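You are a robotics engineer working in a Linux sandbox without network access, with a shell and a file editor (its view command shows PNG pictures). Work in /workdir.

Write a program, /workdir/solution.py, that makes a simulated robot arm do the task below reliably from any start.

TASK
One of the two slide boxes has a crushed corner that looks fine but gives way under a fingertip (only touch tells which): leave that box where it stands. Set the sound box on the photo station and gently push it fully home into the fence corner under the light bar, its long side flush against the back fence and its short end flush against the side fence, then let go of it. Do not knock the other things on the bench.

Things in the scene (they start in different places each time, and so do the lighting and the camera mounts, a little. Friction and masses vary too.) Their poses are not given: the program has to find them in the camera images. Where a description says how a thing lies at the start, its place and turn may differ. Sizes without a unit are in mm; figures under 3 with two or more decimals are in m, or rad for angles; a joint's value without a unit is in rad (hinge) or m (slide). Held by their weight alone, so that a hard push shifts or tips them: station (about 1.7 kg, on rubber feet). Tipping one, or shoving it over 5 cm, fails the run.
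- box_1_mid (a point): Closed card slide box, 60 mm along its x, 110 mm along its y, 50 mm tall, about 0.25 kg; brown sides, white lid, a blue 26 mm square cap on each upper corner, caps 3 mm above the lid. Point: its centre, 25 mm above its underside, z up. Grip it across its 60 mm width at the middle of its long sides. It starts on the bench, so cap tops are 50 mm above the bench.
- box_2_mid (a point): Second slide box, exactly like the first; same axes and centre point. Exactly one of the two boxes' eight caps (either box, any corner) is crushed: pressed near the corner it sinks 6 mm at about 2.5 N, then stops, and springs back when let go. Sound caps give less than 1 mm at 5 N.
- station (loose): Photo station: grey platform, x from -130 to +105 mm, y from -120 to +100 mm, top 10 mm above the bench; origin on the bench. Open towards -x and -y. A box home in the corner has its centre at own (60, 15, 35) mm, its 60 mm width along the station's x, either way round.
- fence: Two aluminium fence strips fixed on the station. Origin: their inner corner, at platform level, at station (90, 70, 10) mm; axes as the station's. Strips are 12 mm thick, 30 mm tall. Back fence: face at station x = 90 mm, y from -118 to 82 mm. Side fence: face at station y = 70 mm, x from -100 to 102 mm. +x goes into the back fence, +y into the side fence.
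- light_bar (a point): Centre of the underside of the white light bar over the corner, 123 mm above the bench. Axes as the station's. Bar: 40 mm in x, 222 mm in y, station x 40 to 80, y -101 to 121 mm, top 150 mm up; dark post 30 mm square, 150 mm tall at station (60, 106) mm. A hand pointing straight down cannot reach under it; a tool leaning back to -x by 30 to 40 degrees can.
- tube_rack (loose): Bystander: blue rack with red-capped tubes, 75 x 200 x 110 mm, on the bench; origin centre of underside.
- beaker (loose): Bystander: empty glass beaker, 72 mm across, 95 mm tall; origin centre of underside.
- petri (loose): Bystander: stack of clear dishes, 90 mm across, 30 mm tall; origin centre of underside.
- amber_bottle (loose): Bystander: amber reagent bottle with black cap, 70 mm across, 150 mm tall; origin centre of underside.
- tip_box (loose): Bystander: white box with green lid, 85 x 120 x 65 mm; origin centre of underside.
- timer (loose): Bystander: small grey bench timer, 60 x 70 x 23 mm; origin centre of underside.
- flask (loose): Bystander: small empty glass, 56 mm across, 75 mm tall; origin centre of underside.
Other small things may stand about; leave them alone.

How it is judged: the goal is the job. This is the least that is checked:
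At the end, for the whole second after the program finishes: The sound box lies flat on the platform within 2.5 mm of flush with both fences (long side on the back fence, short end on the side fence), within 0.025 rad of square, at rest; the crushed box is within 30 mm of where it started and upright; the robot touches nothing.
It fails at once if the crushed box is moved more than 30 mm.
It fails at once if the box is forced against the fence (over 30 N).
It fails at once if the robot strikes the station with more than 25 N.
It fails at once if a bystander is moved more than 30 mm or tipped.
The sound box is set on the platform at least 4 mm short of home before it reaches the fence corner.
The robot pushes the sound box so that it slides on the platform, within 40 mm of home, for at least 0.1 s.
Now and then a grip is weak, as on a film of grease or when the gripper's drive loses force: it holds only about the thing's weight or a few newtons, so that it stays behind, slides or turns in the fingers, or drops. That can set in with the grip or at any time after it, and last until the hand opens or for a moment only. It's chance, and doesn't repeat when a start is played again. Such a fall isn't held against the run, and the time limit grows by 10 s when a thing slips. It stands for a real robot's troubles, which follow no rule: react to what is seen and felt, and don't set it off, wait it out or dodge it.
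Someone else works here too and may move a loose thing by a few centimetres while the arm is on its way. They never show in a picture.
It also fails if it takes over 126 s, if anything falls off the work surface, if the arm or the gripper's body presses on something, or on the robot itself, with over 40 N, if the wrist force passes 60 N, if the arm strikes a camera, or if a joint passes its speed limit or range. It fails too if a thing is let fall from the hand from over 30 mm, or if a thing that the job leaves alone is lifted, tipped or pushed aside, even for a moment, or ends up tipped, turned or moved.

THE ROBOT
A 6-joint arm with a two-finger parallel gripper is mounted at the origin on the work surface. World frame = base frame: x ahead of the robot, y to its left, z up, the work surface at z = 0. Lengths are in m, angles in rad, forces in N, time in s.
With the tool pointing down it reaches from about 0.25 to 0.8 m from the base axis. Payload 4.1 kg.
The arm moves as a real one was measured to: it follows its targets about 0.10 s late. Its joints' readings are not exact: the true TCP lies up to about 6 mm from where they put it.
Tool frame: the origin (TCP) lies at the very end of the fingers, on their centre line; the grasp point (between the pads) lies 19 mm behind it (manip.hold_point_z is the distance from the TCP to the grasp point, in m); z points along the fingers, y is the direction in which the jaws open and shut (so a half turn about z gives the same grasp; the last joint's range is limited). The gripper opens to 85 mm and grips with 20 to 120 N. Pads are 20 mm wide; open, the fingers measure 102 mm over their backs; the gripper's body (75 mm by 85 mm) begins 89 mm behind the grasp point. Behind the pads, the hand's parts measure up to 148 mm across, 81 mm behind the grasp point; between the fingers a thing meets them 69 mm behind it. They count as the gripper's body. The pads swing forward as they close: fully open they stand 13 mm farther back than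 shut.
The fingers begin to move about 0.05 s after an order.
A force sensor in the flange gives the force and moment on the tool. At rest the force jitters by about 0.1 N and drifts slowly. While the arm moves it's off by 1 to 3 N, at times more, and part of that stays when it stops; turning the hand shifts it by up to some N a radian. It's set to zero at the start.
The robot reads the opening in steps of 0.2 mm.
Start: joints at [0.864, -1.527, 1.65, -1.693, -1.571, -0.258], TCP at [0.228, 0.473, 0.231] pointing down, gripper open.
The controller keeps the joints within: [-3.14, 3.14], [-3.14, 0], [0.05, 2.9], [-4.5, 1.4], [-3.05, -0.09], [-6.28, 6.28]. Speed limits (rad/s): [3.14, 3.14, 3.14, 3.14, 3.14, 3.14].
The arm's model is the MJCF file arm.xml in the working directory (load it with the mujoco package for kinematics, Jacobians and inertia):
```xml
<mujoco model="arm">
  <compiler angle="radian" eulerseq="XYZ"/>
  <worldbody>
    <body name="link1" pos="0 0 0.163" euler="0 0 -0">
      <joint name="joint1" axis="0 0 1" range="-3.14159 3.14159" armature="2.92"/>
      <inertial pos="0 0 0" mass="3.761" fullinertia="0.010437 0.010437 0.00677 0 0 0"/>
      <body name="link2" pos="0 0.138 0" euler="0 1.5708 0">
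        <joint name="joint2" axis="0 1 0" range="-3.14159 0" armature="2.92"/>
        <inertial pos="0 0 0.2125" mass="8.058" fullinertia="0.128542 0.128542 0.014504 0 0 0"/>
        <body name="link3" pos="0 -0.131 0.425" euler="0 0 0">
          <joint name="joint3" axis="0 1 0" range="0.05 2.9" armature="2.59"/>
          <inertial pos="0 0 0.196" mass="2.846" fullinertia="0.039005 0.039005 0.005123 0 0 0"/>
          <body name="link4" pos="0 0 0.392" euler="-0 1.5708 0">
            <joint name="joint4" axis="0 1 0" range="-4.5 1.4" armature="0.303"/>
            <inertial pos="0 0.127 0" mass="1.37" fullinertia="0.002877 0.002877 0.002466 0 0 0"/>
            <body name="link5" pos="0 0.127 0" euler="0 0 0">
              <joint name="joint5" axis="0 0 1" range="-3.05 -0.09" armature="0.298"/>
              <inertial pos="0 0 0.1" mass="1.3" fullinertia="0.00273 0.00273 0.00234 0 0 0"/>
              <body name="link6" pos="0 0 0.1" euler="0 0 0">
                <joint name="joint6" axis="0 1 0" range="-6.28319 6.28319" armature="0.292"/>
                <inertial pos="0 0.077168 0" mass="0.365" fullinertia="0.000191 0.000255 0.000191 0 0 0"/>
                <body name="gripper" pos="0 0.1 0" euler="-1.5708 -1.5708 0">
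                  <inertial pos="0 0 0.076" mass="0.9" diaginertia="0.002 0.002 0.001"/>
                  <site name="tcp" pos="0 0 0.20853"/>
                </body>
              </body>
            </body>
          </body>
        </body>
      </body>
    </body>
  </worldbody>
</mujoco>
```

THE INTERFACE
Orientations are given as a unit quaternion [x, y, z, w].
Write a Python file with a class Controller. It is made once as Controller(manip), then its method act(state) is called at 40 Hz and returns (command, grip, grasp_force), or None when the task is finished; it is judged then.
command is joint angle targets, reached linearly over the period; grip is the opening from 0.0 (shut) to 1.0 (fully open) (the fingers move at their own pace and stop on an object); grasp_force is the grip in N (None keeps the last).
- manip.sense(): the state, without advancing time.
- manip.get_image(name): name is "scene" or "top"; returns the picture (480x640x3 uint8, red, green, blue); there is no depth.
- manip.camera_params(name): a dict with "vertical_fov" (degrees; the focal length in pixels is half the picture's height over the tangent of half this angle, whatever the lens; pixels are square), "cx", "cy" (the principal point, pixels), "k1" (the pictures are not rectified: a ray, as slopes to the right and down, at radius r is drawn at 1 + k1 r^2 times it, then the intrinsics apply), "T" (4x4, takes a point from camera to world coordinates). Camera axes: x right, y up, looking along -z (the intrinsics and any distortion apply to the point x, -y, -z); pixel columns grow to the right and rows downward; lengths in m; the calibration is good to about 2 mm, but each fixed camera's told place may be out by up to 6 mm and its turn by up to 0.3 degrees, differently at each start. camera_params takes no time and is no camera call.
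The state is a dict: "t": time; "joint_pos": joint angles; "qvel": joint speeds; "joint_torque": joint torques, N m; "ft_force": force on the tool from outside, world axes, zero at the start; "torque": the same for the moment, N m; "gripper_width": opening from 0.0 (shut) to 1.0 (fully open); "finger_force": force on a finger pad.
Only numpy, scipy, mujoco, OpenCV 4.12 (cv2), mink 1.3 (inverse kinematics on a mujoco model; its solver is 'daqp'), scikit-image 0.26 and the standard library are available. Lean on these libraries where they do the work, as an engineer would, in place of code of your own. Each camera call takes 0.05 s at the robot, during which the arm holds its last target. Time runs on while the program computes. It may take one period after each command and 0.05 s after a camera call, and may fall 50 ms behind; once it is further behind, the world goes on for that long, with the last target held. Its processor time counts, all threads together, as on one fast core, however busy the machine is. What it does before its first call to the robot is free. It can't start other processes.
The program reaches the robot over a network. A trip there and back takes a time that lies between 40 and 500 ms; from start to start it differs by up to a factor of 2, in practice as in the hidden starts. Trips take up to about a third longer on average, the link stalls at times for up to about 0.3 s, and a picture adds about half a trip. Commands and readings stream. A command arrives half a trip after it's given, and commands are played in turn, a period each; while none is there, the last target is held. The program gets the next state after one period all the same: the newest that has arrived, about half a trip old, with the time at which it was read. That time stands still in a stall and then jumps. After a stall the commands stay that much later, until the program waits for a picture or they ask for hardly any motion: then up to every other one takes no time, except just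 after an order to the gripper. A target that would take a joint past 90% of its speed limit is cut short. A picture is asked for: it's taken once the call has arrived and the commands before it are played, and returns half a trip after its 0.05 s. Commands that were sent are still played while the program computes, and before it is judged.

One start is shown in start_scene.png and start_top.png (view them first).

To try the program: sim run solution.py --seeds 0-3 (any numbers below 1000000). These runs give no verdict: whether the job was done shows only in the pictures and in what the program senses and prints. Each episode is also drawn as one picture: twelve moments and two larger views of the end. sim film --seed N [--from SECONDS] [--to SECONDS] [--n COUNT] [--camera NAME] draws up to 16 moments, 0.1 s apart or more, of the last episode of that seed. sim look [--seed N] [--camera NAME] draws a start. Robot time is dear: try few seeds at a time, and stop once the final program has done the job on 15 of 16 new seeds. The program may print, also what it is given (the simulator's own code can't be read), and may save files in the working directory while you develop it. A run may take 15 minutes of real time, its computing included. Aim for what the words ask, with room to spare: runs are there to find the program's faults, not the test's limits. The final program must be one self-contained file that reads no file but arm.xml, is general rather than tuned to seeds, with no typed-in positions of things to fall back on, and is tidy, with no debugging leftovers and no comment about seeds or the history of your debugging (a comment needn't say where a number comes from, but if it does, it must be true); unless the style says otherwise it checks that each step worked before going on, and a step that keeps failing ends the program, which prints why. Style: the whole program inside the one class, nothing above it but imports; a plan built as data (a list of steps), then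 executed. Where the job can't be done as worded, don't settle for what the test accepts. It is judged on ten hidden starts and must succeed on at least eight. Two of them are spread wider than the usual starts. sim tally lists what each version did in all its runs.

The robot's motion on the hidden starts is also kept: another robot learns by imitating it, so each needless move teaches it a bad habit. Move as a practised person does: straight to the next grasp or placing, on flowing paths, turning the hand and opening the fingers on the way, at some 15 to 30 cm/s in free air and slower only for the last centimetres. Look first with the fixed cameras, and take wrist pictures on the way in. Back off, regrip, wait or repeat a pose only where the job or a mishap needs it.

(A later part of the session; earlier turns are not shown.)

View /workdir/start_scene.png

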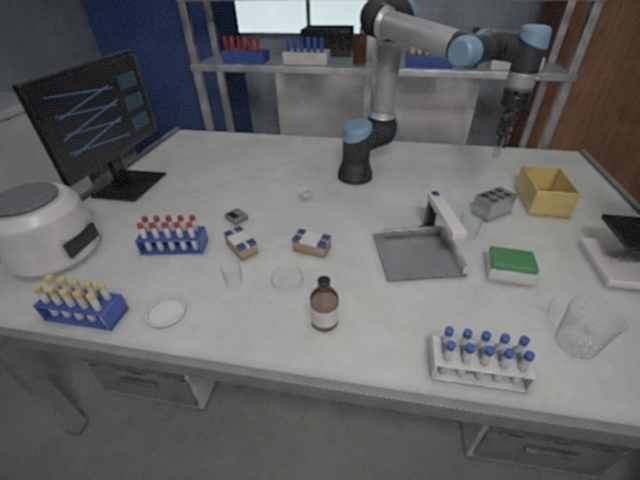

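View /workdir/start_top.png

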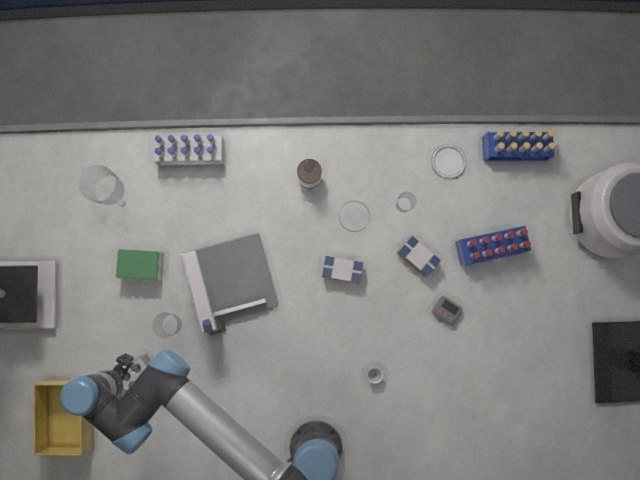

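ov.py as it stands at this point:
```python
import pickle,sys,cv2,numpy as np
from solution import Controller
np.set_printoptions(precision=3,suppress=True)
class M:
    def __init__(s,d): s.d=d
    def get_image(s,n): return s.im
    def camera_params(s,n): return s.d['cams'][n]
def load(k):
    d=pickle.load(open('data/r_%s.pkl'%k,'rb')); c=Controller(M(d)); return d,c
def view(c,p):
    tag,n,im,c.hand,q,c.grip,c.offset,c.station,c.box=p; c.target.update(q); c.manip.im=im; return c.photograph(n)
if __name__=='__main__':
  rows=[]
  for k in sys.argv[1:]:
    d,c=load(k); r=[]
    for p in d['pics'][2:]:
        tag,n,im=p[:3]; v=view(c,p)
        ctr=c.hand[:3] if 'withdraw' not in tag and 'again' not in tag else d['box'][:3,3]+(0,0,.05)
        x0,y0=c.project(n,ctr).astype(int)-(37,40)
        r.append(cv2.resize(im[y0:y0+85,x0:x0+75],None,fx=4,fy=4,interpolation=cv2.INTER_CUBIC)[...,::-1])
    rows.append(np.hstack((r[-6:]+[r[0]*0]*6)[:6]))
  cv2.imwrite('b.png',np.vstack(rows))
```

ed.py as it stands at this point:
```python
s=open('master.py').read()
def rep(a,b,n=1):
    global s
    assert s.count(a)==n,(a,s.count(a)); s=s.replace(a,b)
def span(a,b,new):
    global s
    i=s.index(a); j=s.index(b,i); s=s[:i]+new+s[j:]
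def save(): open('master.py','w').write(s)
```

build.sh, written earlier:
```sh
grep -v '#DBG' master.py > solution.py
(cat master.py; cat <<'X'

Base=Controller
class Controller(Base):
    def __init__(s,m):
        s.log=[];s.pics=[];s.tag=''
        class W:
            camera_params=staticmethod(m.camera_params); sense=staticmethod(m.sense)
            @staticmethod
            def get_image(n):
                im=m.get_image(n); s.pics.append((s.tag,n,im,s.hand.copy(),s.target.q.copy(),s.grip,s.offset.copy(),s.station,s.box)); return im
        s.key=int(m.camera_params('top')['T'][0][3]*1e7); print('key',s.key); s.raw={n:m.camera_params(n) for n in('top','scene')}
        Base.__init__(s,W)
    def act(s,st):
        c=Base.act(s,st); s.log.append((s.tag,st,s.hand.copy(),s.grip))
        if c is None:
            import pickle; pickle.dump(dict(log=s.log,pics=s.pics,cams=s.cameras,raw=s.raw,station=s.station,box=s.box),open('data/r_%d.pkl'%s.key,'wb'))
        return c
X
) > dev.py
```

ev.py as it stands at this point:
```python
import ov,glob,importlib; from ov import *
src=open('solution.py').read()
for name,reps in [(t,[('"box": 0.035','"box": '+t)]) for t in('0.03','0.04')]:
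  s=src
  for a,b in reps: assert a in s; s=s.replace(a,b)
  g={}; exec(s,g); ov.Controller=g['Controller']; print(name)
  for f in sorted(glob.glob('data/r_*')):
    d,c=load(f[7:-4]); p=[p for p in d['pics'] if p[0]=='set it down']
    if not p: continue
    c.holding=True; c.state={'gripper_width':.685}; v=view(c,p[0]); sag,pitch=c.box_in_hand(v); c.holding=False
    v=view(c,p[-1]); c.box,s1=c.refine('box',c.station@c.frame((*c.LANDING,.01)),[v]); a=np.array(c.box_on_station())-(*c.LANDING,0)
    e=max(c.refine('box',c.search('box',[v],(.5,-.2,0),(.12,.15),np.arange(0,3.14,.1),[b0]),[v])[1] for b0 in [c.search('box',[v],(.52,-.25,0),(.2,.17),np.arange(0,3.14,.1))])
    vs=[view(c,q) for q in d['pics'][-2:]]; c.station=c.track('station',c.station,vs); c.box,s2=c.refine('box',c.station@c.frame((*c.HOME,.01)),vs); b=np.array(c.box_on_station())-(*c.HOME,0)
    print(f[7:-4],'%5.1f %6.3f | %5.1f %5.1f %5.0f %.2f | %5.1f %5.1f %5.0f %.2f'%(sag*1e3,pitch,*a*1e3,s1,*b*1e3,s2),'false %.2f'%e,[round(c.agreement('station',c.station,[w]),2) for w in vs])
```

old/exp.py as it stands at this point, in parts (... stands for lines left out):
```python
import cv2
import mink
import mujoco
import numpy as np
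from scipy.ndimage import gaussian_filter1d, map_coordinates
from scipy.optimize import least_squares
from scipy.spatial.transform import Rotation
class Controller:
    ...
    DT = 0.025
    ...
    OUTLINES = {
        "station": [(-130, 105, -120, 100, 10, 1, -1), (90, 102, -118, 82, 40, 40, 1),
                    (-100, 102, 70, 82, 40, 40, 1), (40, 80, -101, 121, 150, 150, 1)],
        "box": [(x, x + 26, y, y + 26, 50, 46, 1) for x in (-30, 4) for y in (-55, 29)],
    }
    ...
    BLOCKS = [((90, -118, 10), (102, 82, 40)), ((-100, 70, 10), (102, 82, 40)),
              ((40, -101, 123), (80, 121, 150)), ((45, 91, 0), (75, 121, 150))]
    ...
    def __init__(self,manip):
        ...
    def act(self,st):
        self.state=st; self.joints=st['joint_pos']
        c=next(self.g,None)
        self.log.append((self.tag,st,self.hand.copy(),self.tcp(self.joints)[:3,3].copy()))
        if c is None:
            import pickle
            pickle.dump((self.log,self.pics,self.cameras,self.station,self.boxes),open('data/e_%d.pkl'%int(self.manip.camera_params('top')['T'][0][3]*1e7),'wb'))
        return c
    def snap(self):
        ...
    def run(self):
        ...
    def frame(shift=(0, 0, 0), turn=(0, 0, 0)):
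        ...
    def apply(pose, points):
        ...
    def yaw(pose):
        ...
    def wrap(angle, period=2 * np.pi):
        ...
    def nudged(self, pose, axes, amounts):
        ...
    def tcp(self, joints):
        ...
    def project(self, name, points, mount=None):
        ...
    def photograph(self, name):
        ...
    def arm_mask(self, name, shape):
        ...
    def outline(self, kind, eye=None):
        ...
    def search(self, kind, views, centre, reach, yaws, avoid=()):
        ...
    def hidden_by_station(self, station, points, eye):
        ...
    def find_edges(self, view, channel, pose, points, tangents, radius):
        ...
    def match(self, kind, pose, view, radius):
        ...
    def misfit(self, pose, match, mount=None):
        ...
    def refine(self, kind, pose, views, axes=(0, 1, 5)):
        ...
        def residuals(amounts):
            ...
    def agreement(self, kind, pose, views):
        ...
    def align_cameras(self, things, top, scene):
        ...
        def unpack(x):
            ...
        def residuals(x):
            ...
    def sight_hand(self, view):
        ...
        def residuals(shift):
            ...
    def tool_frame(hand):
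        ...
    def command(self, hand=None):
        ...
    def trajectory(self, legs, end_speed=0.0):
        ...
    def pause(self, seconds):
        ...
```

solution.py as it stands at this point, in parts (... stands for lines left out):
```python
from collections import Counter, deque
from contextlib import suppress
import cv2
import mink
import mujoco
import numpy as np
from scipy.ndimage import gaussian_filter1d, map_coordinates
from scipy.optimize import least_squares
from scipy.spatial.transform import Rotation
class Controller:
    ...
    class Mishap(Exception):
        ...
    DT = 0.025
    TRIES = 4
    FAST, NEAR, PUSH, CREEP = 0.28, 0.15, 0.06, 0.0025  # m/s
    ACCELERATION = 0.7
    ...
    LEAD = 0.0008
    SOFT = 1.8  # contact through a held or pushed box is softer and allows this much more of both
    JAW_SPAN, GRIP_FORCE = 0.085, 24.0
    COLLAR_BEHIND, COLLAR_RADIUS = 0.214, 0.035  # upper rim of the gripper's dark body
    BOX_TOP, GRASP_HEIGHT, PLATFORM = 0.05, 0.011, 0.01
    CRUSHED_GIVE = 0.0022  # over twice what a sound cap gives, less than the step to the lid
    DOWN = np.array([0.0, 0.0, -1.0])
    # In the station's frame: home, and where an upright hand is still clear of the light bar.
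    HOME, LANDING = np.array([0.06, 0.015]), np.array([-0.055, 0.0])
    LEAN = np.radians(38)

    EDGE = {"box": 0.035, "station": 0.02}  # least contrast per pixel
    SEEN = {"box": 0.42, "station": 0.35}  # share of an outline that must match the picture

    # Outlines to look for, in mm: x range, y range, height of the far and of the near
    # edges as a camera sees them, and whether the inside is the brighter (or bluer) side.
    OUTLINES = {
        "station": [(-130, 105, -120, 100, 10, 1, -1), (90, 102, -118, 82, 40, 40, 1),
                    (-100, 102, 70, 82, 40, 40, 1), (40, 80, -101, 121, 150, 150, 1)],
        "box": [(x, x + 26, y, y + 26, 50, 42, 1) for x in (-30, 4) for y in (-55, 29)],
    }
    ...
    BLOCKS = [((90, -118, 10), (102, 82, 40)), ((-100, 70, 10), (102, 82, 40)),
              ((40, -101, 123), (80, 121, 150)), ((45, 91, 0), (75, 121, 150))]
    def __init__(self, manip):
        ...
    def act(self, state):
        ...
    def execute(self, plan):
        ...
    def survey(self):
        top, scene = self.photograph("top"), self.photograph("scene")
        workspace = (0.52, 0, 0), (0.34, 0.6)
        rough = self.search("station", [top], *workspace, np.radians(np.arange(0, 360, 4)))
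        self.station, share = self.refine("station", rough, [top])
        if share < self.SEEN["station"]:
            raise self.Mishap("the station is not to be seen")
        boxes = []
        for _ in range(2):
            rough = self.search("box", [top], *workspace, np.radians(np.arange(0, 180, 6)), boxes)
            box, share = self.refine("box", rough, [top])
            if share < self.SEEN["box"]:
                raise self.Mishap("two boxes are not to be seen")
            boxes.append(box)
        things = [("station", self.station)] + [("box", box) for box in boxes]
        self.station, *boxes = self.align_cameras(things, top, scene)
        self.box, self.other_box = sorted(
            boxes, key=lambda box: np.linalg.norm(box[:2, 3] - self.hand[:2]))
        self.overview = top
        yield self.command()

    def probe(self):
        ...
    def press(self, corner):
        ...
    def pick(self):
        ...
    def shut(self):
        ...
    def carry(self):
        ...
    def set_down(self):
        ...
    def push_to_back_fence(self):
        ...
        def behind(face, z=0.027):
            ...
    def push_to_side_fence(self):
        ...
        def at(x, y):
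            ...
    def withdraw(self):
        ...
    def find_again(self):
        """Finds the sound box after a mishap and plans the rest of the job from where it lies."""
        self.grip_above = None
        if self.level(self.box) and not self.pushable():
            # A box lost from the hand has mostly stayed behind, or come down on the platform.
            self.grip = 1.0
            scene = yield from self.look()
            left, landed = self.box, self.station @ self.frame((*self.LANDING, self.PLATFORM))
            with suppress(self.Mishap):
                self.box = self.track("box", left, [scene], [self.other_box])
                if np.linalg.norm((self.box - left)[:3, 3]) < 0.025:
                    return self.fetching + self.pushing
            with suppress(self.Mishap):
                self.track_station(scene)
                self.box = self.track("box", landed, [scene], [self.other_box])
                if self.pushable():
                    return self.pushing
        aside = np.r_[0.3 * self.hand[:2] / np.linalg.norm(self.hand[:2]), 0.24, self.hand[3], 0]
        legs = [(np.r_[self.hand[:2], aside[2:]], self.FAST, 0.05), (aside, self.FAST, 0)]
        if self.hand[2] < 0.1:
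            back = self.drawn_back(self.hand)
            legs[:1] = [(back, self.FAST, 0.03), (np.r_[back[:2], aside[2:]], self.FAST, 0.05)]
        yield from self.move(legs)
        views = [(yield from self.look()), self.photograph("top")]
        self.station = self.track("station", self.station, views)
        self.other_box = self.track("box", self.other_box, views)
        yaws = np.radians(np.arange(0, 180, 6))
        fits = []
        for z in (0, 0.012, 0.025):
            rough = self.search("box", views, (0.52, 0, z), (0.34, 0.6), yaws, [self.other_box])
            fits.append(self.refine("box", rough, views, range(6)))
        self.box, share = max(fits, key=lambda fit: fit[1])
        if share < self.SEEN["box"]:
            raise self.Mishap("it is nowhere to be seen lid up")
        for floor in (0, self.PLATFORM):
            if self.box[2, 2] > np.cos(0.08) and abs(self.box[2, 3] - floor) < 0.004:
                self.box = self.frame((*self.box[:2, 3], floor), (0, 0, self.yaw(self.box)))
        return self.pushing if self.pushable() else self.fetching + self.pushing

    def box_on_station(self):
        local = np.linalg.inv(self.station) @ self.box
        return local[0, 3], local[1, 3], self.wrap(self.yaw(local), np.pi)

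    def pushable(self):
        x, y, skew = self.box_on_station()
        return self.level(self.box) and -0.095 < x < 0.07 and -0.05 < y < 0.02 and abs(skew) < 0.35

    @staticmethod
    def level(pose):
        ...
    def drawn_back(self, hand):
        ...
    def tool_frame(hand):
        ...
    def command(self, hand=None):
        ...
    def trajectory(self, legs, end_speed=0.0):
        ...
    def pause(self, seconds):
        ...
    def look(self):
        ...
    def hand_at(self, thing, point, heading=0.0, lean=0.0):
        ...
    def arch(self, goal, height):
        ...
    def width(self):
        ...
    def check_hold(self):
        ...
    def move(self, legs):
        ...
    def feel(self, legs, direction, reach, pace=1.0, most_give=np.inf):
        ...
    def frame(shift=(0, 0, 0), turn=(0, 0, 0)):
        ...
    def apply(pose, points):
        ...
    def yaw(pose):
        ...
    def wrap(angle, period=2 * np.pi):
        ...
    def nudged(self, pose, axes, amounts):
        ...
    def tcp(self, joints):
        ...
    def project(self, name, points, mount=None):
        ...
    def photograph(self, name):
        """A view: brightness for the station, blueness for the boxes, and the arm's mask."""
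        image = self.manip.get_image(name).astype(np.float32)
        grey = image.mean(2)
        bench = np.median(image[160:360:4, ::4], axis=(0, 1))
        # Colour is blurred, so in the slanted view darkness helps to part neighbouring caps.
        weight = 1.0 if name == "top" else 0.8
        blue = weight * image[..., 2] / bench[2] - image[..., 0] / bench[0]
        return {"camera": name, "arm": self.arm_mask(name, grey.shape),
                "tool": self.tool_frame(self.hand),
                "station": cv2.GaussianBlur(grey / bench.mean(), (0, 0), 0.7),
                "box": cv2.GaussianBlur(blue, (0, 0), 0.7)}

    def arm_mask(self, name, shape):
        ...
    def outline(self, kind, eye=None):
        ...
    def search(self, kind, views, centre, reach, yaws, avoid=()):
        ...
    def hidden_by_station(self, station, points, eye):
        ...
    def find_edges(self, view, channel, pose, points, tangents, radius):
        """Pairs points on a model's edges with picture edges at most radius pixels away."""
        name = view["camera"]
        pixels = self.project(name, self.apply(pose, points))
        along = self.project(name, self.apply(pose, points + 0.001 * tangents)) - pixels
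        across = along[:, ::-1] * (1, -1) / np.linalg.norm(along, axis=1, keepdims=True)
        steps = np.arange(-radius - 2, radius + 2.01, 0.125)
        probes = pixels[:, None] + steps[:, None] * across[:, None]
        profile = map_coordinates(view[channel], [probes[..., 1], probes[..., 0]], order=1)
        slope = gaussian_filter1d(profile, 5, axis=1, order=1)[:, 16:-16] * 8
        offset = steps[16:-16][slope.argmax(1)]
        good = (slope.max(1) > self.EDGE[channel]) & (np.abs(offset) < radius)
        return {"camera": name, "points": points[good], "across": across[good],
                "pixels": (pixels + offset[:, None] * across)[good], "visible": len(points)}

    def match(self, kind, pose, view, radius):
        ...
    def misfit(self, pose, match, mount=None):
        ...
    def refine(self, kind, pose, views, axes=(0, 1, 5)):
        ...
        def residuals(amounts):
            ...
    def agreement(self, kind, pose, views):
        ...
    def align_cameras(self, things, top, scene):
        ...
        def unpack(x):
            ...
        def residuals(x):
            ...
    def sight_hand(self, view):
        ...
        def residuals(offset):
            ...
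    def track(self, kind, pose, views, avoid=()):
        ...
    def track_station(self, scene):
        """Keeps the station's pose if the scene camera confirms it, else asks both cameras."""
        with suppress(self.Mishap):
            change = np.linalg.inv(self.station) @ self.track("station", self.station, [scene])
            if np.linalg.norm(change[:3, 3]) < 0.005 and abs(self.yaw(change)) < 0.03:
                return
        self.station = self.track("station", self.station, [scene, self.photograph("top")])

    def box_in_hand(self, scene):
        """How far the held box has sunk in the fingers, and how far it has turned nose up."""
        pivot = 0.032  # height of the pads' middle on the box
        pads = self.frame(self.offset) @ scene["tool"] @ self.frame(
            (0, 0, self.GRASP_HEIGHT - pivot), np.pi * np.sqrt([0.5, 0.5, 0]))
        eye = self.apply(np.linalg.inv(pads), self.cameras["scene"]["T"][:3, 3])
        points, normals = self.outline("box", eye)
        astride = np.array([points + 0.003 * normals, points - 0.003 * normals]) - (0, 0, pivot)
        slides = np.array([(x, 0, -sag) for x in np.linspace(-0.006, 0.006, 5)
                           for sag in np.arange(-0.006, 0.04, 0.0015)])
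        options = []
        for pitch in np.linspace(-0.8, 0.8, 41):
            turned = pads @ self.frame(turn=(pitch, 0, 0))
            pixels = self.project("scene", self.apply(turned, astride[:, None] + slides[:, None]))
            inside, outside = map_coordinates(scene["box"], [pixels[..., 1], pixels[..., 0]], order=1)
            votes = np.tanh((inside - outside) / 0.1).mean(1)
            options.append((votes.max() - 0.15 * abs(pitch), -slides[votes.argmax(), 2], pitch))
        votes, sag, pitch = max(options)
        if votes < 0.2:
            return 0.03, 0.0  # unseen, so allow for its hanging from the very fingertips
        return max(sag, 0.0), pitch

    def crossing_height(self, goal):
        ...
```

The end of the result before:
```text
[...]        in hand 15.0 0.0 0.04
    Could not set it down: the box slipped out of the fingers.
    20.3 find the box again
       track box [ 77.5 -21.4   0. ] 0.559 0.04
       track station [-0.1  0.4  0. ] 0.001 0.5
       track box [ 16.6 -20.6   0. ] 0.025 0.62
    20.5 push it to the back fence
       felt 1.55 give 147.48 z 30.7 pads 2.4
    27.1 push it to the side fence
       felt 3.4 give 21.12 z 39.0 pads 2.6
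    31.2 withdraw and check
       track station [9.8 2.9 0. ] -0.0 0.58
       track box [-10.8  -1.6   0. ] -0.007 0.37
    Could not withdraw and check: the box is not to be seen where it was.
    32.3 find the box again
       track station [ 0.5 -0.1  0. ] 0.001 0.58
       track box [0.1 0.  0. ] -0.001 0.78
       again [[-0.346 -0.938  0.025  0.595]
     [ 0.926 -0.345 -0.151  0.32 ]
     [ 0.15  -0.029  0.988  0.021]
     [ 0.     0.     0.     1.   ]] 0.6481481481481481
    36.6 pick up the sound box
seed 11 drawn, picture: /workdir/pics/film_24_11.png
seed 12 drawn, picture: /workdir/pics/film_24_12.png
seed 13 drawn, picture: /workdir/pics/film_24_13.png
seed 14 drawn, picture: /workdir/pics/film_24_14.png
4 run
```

```bash
cd /workdir; cat > st.py <<'E'
from ov import *
d,c=load(sys.argv[1]); r=[]
st=d['pics'][2][7]
for i in map(int,sys.argv[2:]):
    p=d['pics'][i]; n=p[1]; v=view(c,p); c.station=st; print(i,p[0],n,c.refine('station',st,[v])[0][:2,3]-st[:2,3],c.refine('station',st,[v])[1])
    x0,y0=c.project(n,st[:3,3]).astype(int)-(75,80); im=p[2].copy(); im[...,1]+=v['arm']*12
    o=cv2.resize(im[y0:y0+140,x0:x0+150],None,fx=4,fy=4,interpolation=cv2.INTER_CUBIC)
    eye=c.cameras[n]['T'][:3,3]; w=c.apply(st,c.outline('station',c.apply(np.linalg.inv(st),eye))[0]); w=w[~c.hidden_by_station(st,w,eye)]
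    for u in c.project(n,w): cv2.circle(o,((u-(x0,y0)+.5)*4-.5).round().astype(int).tolist(),1,(255,0,0),-1)
    r.append(o[...,::-1])
cv2.imwrite('b.png',np.vstack([np.hstack(r[:3]),np.hstack(r[3:])]))
E
python st.py 4254199 0 5 8 1 4 7
```

View /workdir/b.png

View /workdir/pics/film_24_12.png

```text
Traceback (most recent call last):
  File "/workdir/st.py", line 2, in <module>
    d,c=load(sys.argv[1]); r=[]
        ~~~~^^^^^^^^^^^^^
  File "/workdir/ov.py", line 9, in load
    d=pickle.load(open('data/r_%s.pkl'%k,'rb')); c=Controller(M(d)); return d,c
                  ~~~~^^^^^^^^^^^^^^^^^^^^^^^^
FileNotFoundError: [Errno 2] No such file or directory: 'data/r_4254199.pkl'
```

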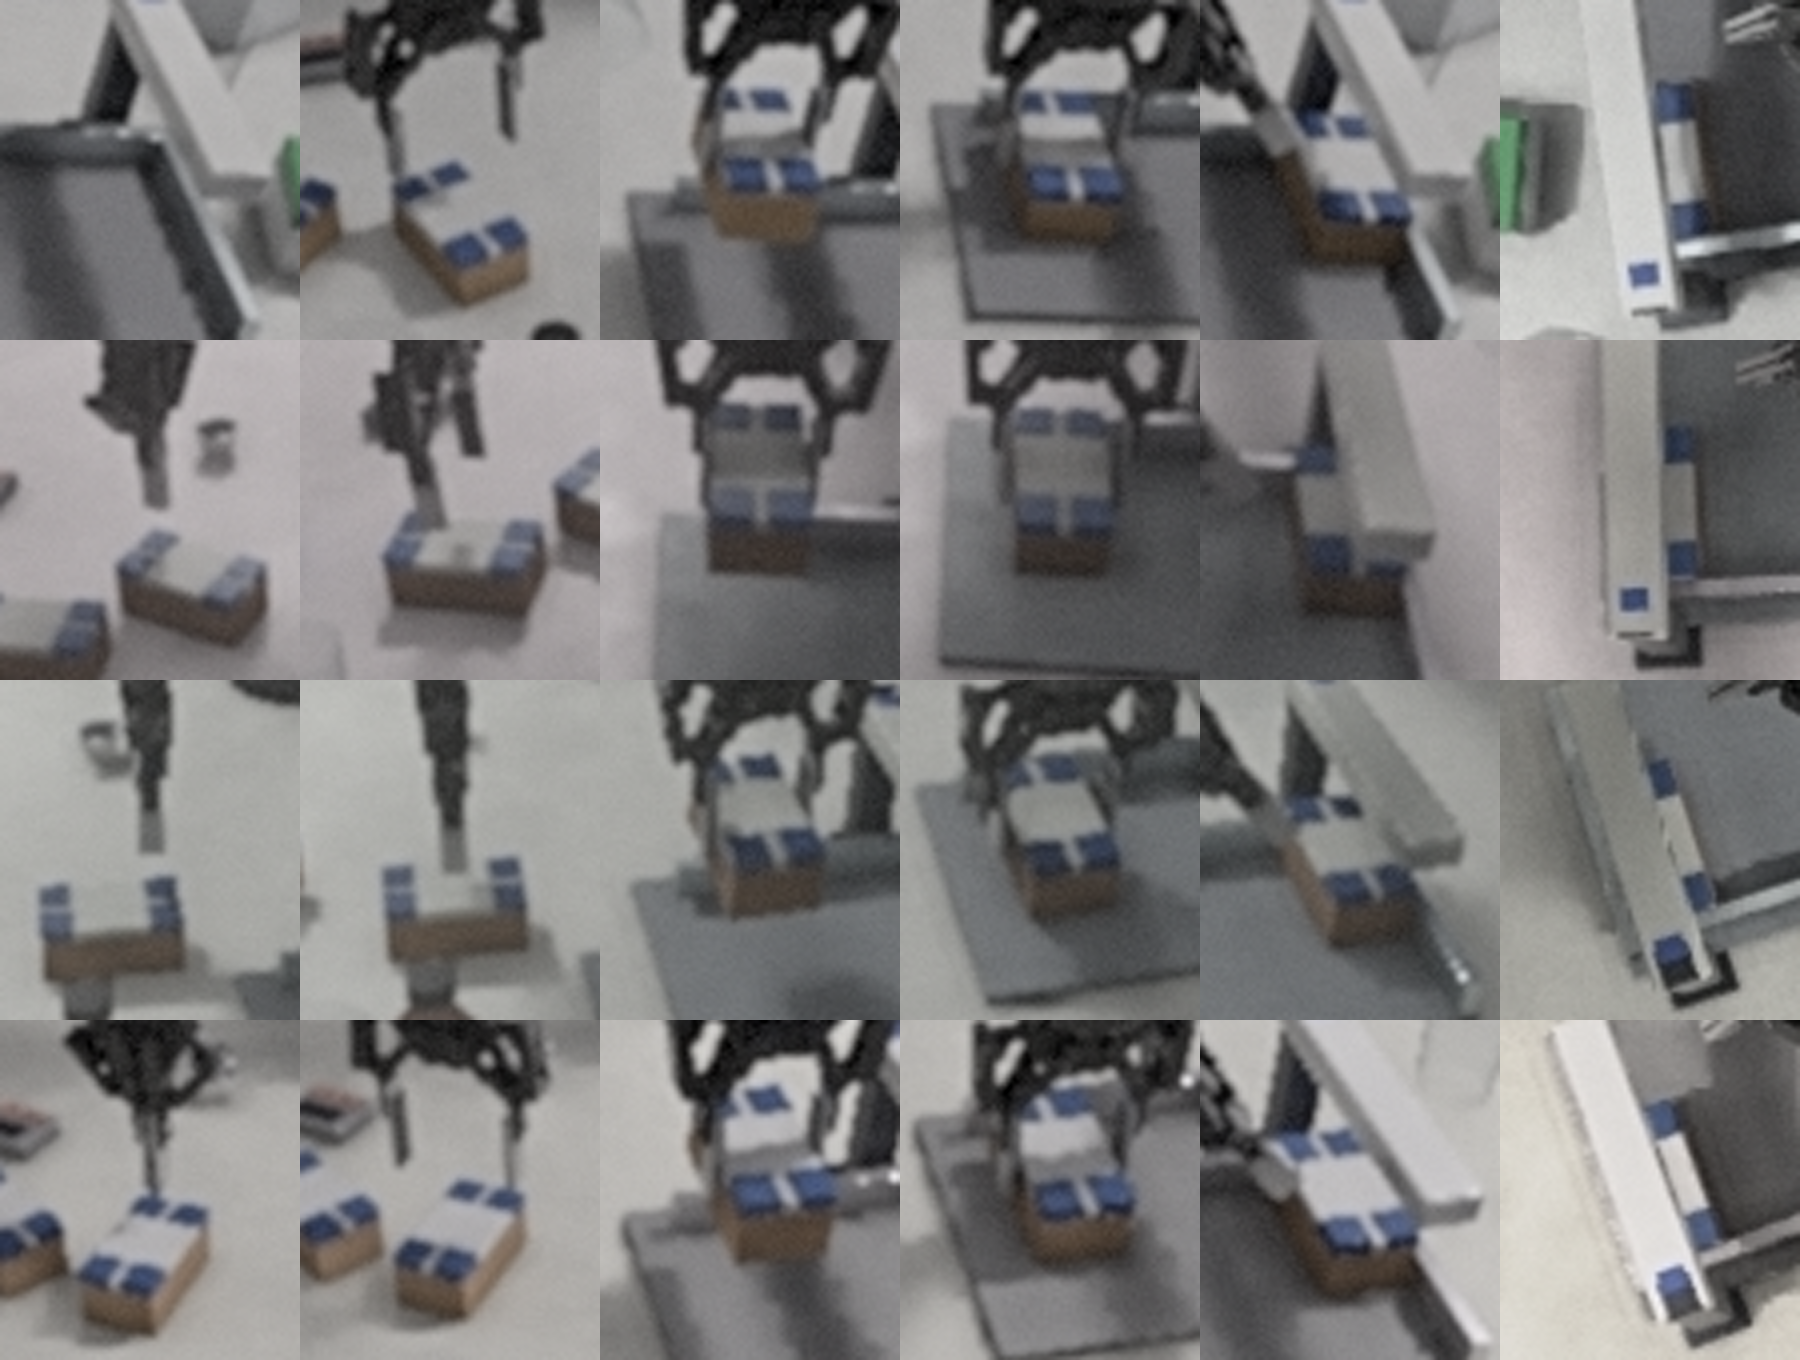

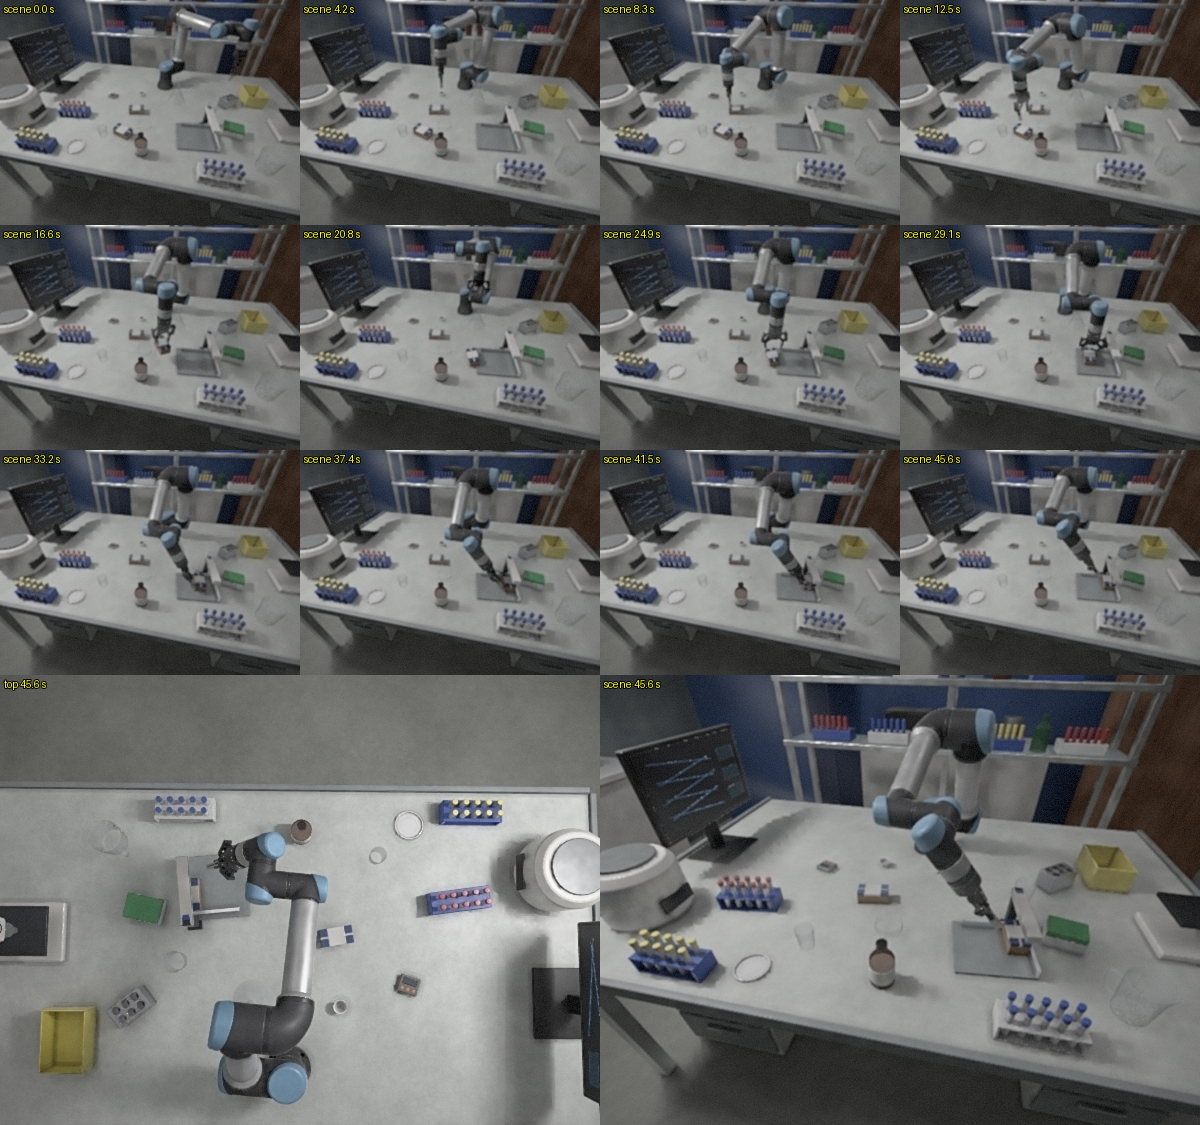

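```bash
cd /workdir; python - <<'E'
from ed import *
rep('''        blue = weight * image[..., 2] / bench[2] - image[..., 0] / bench[0]
''','''        blue = weight * image[..., 2] / bench[2] - image[..., 0] / bench[0]
        light = 0.15 + 0.85 * cv2.blur(grey, (25, 25)) / bench.mean()  # evens out shadows
''')
rep("cv2.GaussianBlur(blue, (0, 0), 0.7)","cv2.GaussianBlur(blue / light, (0, 0), 0.7)")
rep('''    EDGE = {"box": 0.035, "station": 0.02}  # least contrast per pixel
    SEEN = {"box": 0.42,''','''    EDGE = 0.02  # least contrast per pixel
    SEEN = {"box": 0.48,''')
rep("self.EDGE[channel]","self.EDGE")
span("        yaws = np.radians(np.arange(0, 180, 6))\n        fits","    def box_on_station",'''        self.box = self.fallen_box(views)
        if self.pushable():
            return self.pushing
        if self.room_to_grasp():
            return self.fetching + self.pushing
        if self.pushable(most_skew=0.8):
            return self.pushing
        raise self.Mishap("there is no room for the hand where it lies")

    def room_to_grasp(self):
        """Whether the open hand around the box stays clear of the station and the other box."""
        tips = [(x, y, 0.022) for x in (-0.052, 0.052) for y in (-0.012, 0, 0.012)]
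        knuckles = [(x, y, z) for x in np.linspace(-0.076, 0.076, 7) for y in (-0.02, 0.02)
                    for z in (0.085, 0.115, 0.135)]
        body = [(x, y, 0.125) for x in (-0.04, 0, 0.04) for y in (-0.042, 0.042)]
        points = self.apply(self.box, tips + knuckles + body)
        obstacles = [(self.station, *block) for block in self.BLOCKS]
        obstacles.append((self.other_box, (-30, -55, 0), (30, 55, 50)))
        for pose, low, high in obstacles:
            local = self.apply(np.linalg.inv(pose), points) * 1000
            if ((local > low) & (local < high)).all(1).any():
                return False
        return True

''')
rep("def pushable(self):","def pushable(self, most_skew=0.35):")
rep("        return self.level(self.box) and -0.095 < x < 0.07 and -0.05 < y < 0.02 and abs(skew) < 0.35","        on_platform = self.level(self.box) and -0.11 < x < 0.07 and -0.05 < y < 0.022\n        return on_platform and abs(skew) < most_skew")
rep("    def box_in_hand(",'''    def fallen_box(self, views):
        """The sound box wherever it lies lid up: on the bench, on the platform, or aslant."""
        yaws = np.radians(np.arange(0, 180, 6))
        fits = []
        for z in (0, self.PLATFORM, 0.025):
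            rough = self.search("box", views, self.MIDDLE + (0, 0, z), self.REACH, yaws,
                                [self.other_box])
            fits.append((*self.refine("box", rough, views, range(6)), 0.0))
            if z <= self.PLATFORM:
                fits.append((*self.refine("box", rough, views), 0.06))  # level is more likely
        pose, share, _ = max(fits, key=lambda fit: fit[1] + fit[2])
        print('   again', pose.round(3), [round(f[1],2) for f in fits])  #DBG
        if share < self.SEEN["box"]:
            raise self.Mishap("it is nowhere to be seen lid up")
        return pose

    def box_in_hand(''')
rep("        workspace = (0.52, 0, 0), (0.34, 0.6)\n","        workspace = self.MIDDLE, self.REACH\n")
rep("    EDGE = 0.02","    MIDDLE, REACH = np.array([0.52, 0.0, 0.0]), (0.34, 0.6)  # the arm's workspace, to be searched\n    EDGE = 0.02")
save()
s=open('ev.py').read()
a=s.index("[(t,[");b=s.index(":\n  s=src")
s=s[:a]+"""[(t,[('EDGE = 0.02','EDGE = '+t)]) for t in('0.02','0.028')]"""+s[b:]
s=s.replace("if not p: continue","if len(p)<2: continue")
open('ev.py','w').write(s)
s=open('build.sh').read()
s=s.replace("c=Base.act(s,st);","n=len(s.pics); c=Base.act(s,st);").replace("if c is None:","if c is None or (len(s.pics)>n and 'again' in str([p[0] for p in s.pics])):")
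open('build.sh','w').write(s)
E
sh build.sh; python ev.py; sim run dev.py --seeds 14 | grep -v collar; python st.py 4254199 0 0 -1 1 4 -2
```

View /workdir/b.png

```text
0.02
3942651   1.5  0.000 |   1.9  -0.5     1 0.62 |  -1.9  -0.3    -8 0.66 false 0.44 [0.55, 0.69]
3953212   0.0 -0.040 |   2.6   3.1     7 0.80 |   3.1  -0.7    -9 0.87 false 0.40 [0.58, 0.9]
4042184   6.0  0.000 |   0.9   0.4   -21 0.70 |   1.2  -1.2   -32 0.72 false 0.44 [0.68, 0.9]
4046310   0.0  0.000 |   1.0   0.9   -11 0.69 |   4.4  -0.3    -3 0.54 false 0.44 [0.64, 0.74]
4056945   0.0 -0.040 |   3.0   3.6    13 0.68 |   0.4  -0.4    17 0.86 false 0.44 [0.53, 0.82]
4117711   0.0 -0.040 |   2.3   1.4     6 0.79 |   0.1   0.6     4 0.78 false 0.44 [0.68, 0.94]
4138530  30.0  0.000 |   3.9   0.6     7 0.75 |   3.3  -0.6   -15 0.78 false 0.42 [0.65, 0.92]
4187242   0.0  0.000 |   0.9  -0.4    37 0.74 |   1.1   0.1    19 0.62 false 0.44 [0.8, 0.7]
4262180   4.5  0.000 |   2.1  -4.9    44 0.68 |   1.9   0.0     9 0.63 false 0.38 [0.4, 0.67]
4310718   0.0 -0.040 |   1.4   2.3     3 0.78 |   2.6  -0.3    14 0.85 false 0.40 [0.65, 0.71]
4313850   3.0  0.000 |   4.9  -0.8   -29 0.69 |   1.7  -0.9   -14 0.77 false 0.42 [0.64, 0.87]
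0.028
3942651   1.5  0.000 |   1.9  -0.5     1 0.62 |  -1.8  -0.4   -11 0.64 false 0.40 [0.53, 0.69]
3953212   0.0 -0.040 |   2.5   3.2     8 0.77 |   2.8  -0.7    -5 0.88 false 0.40 [0.57, 0.87]
4042184   6.0  0.000 |   0.9   0.4   -21 0.70 |   1.2  -1.3   -32 0.72 false 0.44 [0.67, 0.89]
4046310   0.0  0.000 |   2.1   0.9   -35 0.61 |   3.7  -0.1    -1 0.54 false 0.44 [0.53, 0.7]
4056945   0.0 -0.040 |   3.1   3.7    11 0.68 |   0.7  -0.5    16 0.85 false 0.44 [0.46, 0.79]
4117711   0.0 -0.040 |   2.6   1.4     1 0.84 |   0.1   0.6     4 0.78 false 0.44 [0.67, 0.94]
4138530  30.0  0.000 |   3.9   0.6     7 0.75 |   3.4  -0.8   -11 0.77 false 0.38 [0.64, 0.92]
4187242   0.0  0.000 |   0.9  -0.4    37 0.74 |   0.9   0.8    17 0.59 false 0.42 [0.8, 0.69]
4262180   4.5  0.000 |   1.9  -4.8    47 0.66 |   1.8   0.0     8 0.61 false 0.33 [0.39, 0.63]
4310718   0.0 -0.040 |   1.0   2.3    10 0.73 |   2.4  -0.2    14 0.77 false 0.38 [0.62, 0.71]
4313850   3.0  0.000 |   5.0  -0.7   -31 0.66 |   1.5  -0.9   -10 0.70 false 0.42 [0.63, 0.8]
seed 14: ran (36.23 s, 0.39 s of it while the program computed)
  peaks (forces smoothed over 0.04 s; joint_speed as a share of its limit): {'wrist_N': 12.62, 'joint_speed': 0.54}
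  printed:
    key 4254199
    0.0 survey the bench
       [array([0.634, 0.263, 1.95 ]), array([ 0.614, -0.021,  3.089]), array([ 0.548, -0.256,  3.017])]
    1.3 feel for the crushed corner
       track box [-2.8 -0.7  0. ] 0.019 0.88
       felt 2.79 give 0.08 z 53.7 pads 2.4
       felt 0.59 give 0.11 z 54.2 pads 2.0
       felt 1.12 give 0.09 z 54.2 pads 2.5
       felt 1.49 give 0.08 z 53.8 pads 2.3
    14.2 pick up the sound box
       track box [ 0.5 -0.1  0. ] -0.006 0.84
       width 0.05855444964871195 27.885259687900543
    17.3 carry it to the station
       gap to tall 0.37
    19.1 set it down
       track station [-10.5  -2.7   0. ] 0.001 0.54
       track station [-10.7  -2.9   0. ] 0.0 0.55
       in hand -4.5 0.0 0.6
       felt 0.32 give 50.86 z 26.5 pads 27.7
       track box [-6.   1.1  0. ] 0.025 0.65
    21.8 push it to the back fence
       felt 1.75 give 115.48 z 30.7 pads 2.6
    28.5 push it to the side fence
       felt 3.9 give 8.59 z 39.0 pads 2.7
    32.4 withdraw and check
       track station [9.6 2.7 0. ] 0.001 0.57
       track box [-10.6  -1.6   0. ] -0.012 0.54
       final 2.4 10.5 -0.012
    The sound box is home in the fence corner.
seed 14 drawn, picture: /workdir/pics/film_25_14.png
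1 run
0 survey the bench top [-0.    -0.001] 0.803030303030303
0 survey the bench top [-0.    -0.001] 0.803030303030303
-1 withdraw and check top [-0.001 -0.001] 0.7767857142857143
1 survey the bench scene [0.002 0.001] 0.48
4 set it down scene [-0.01  -0.003] 0.5223880597014925
-2 withdraw and check scene [0.003 0.002] 0.524822695035461
```

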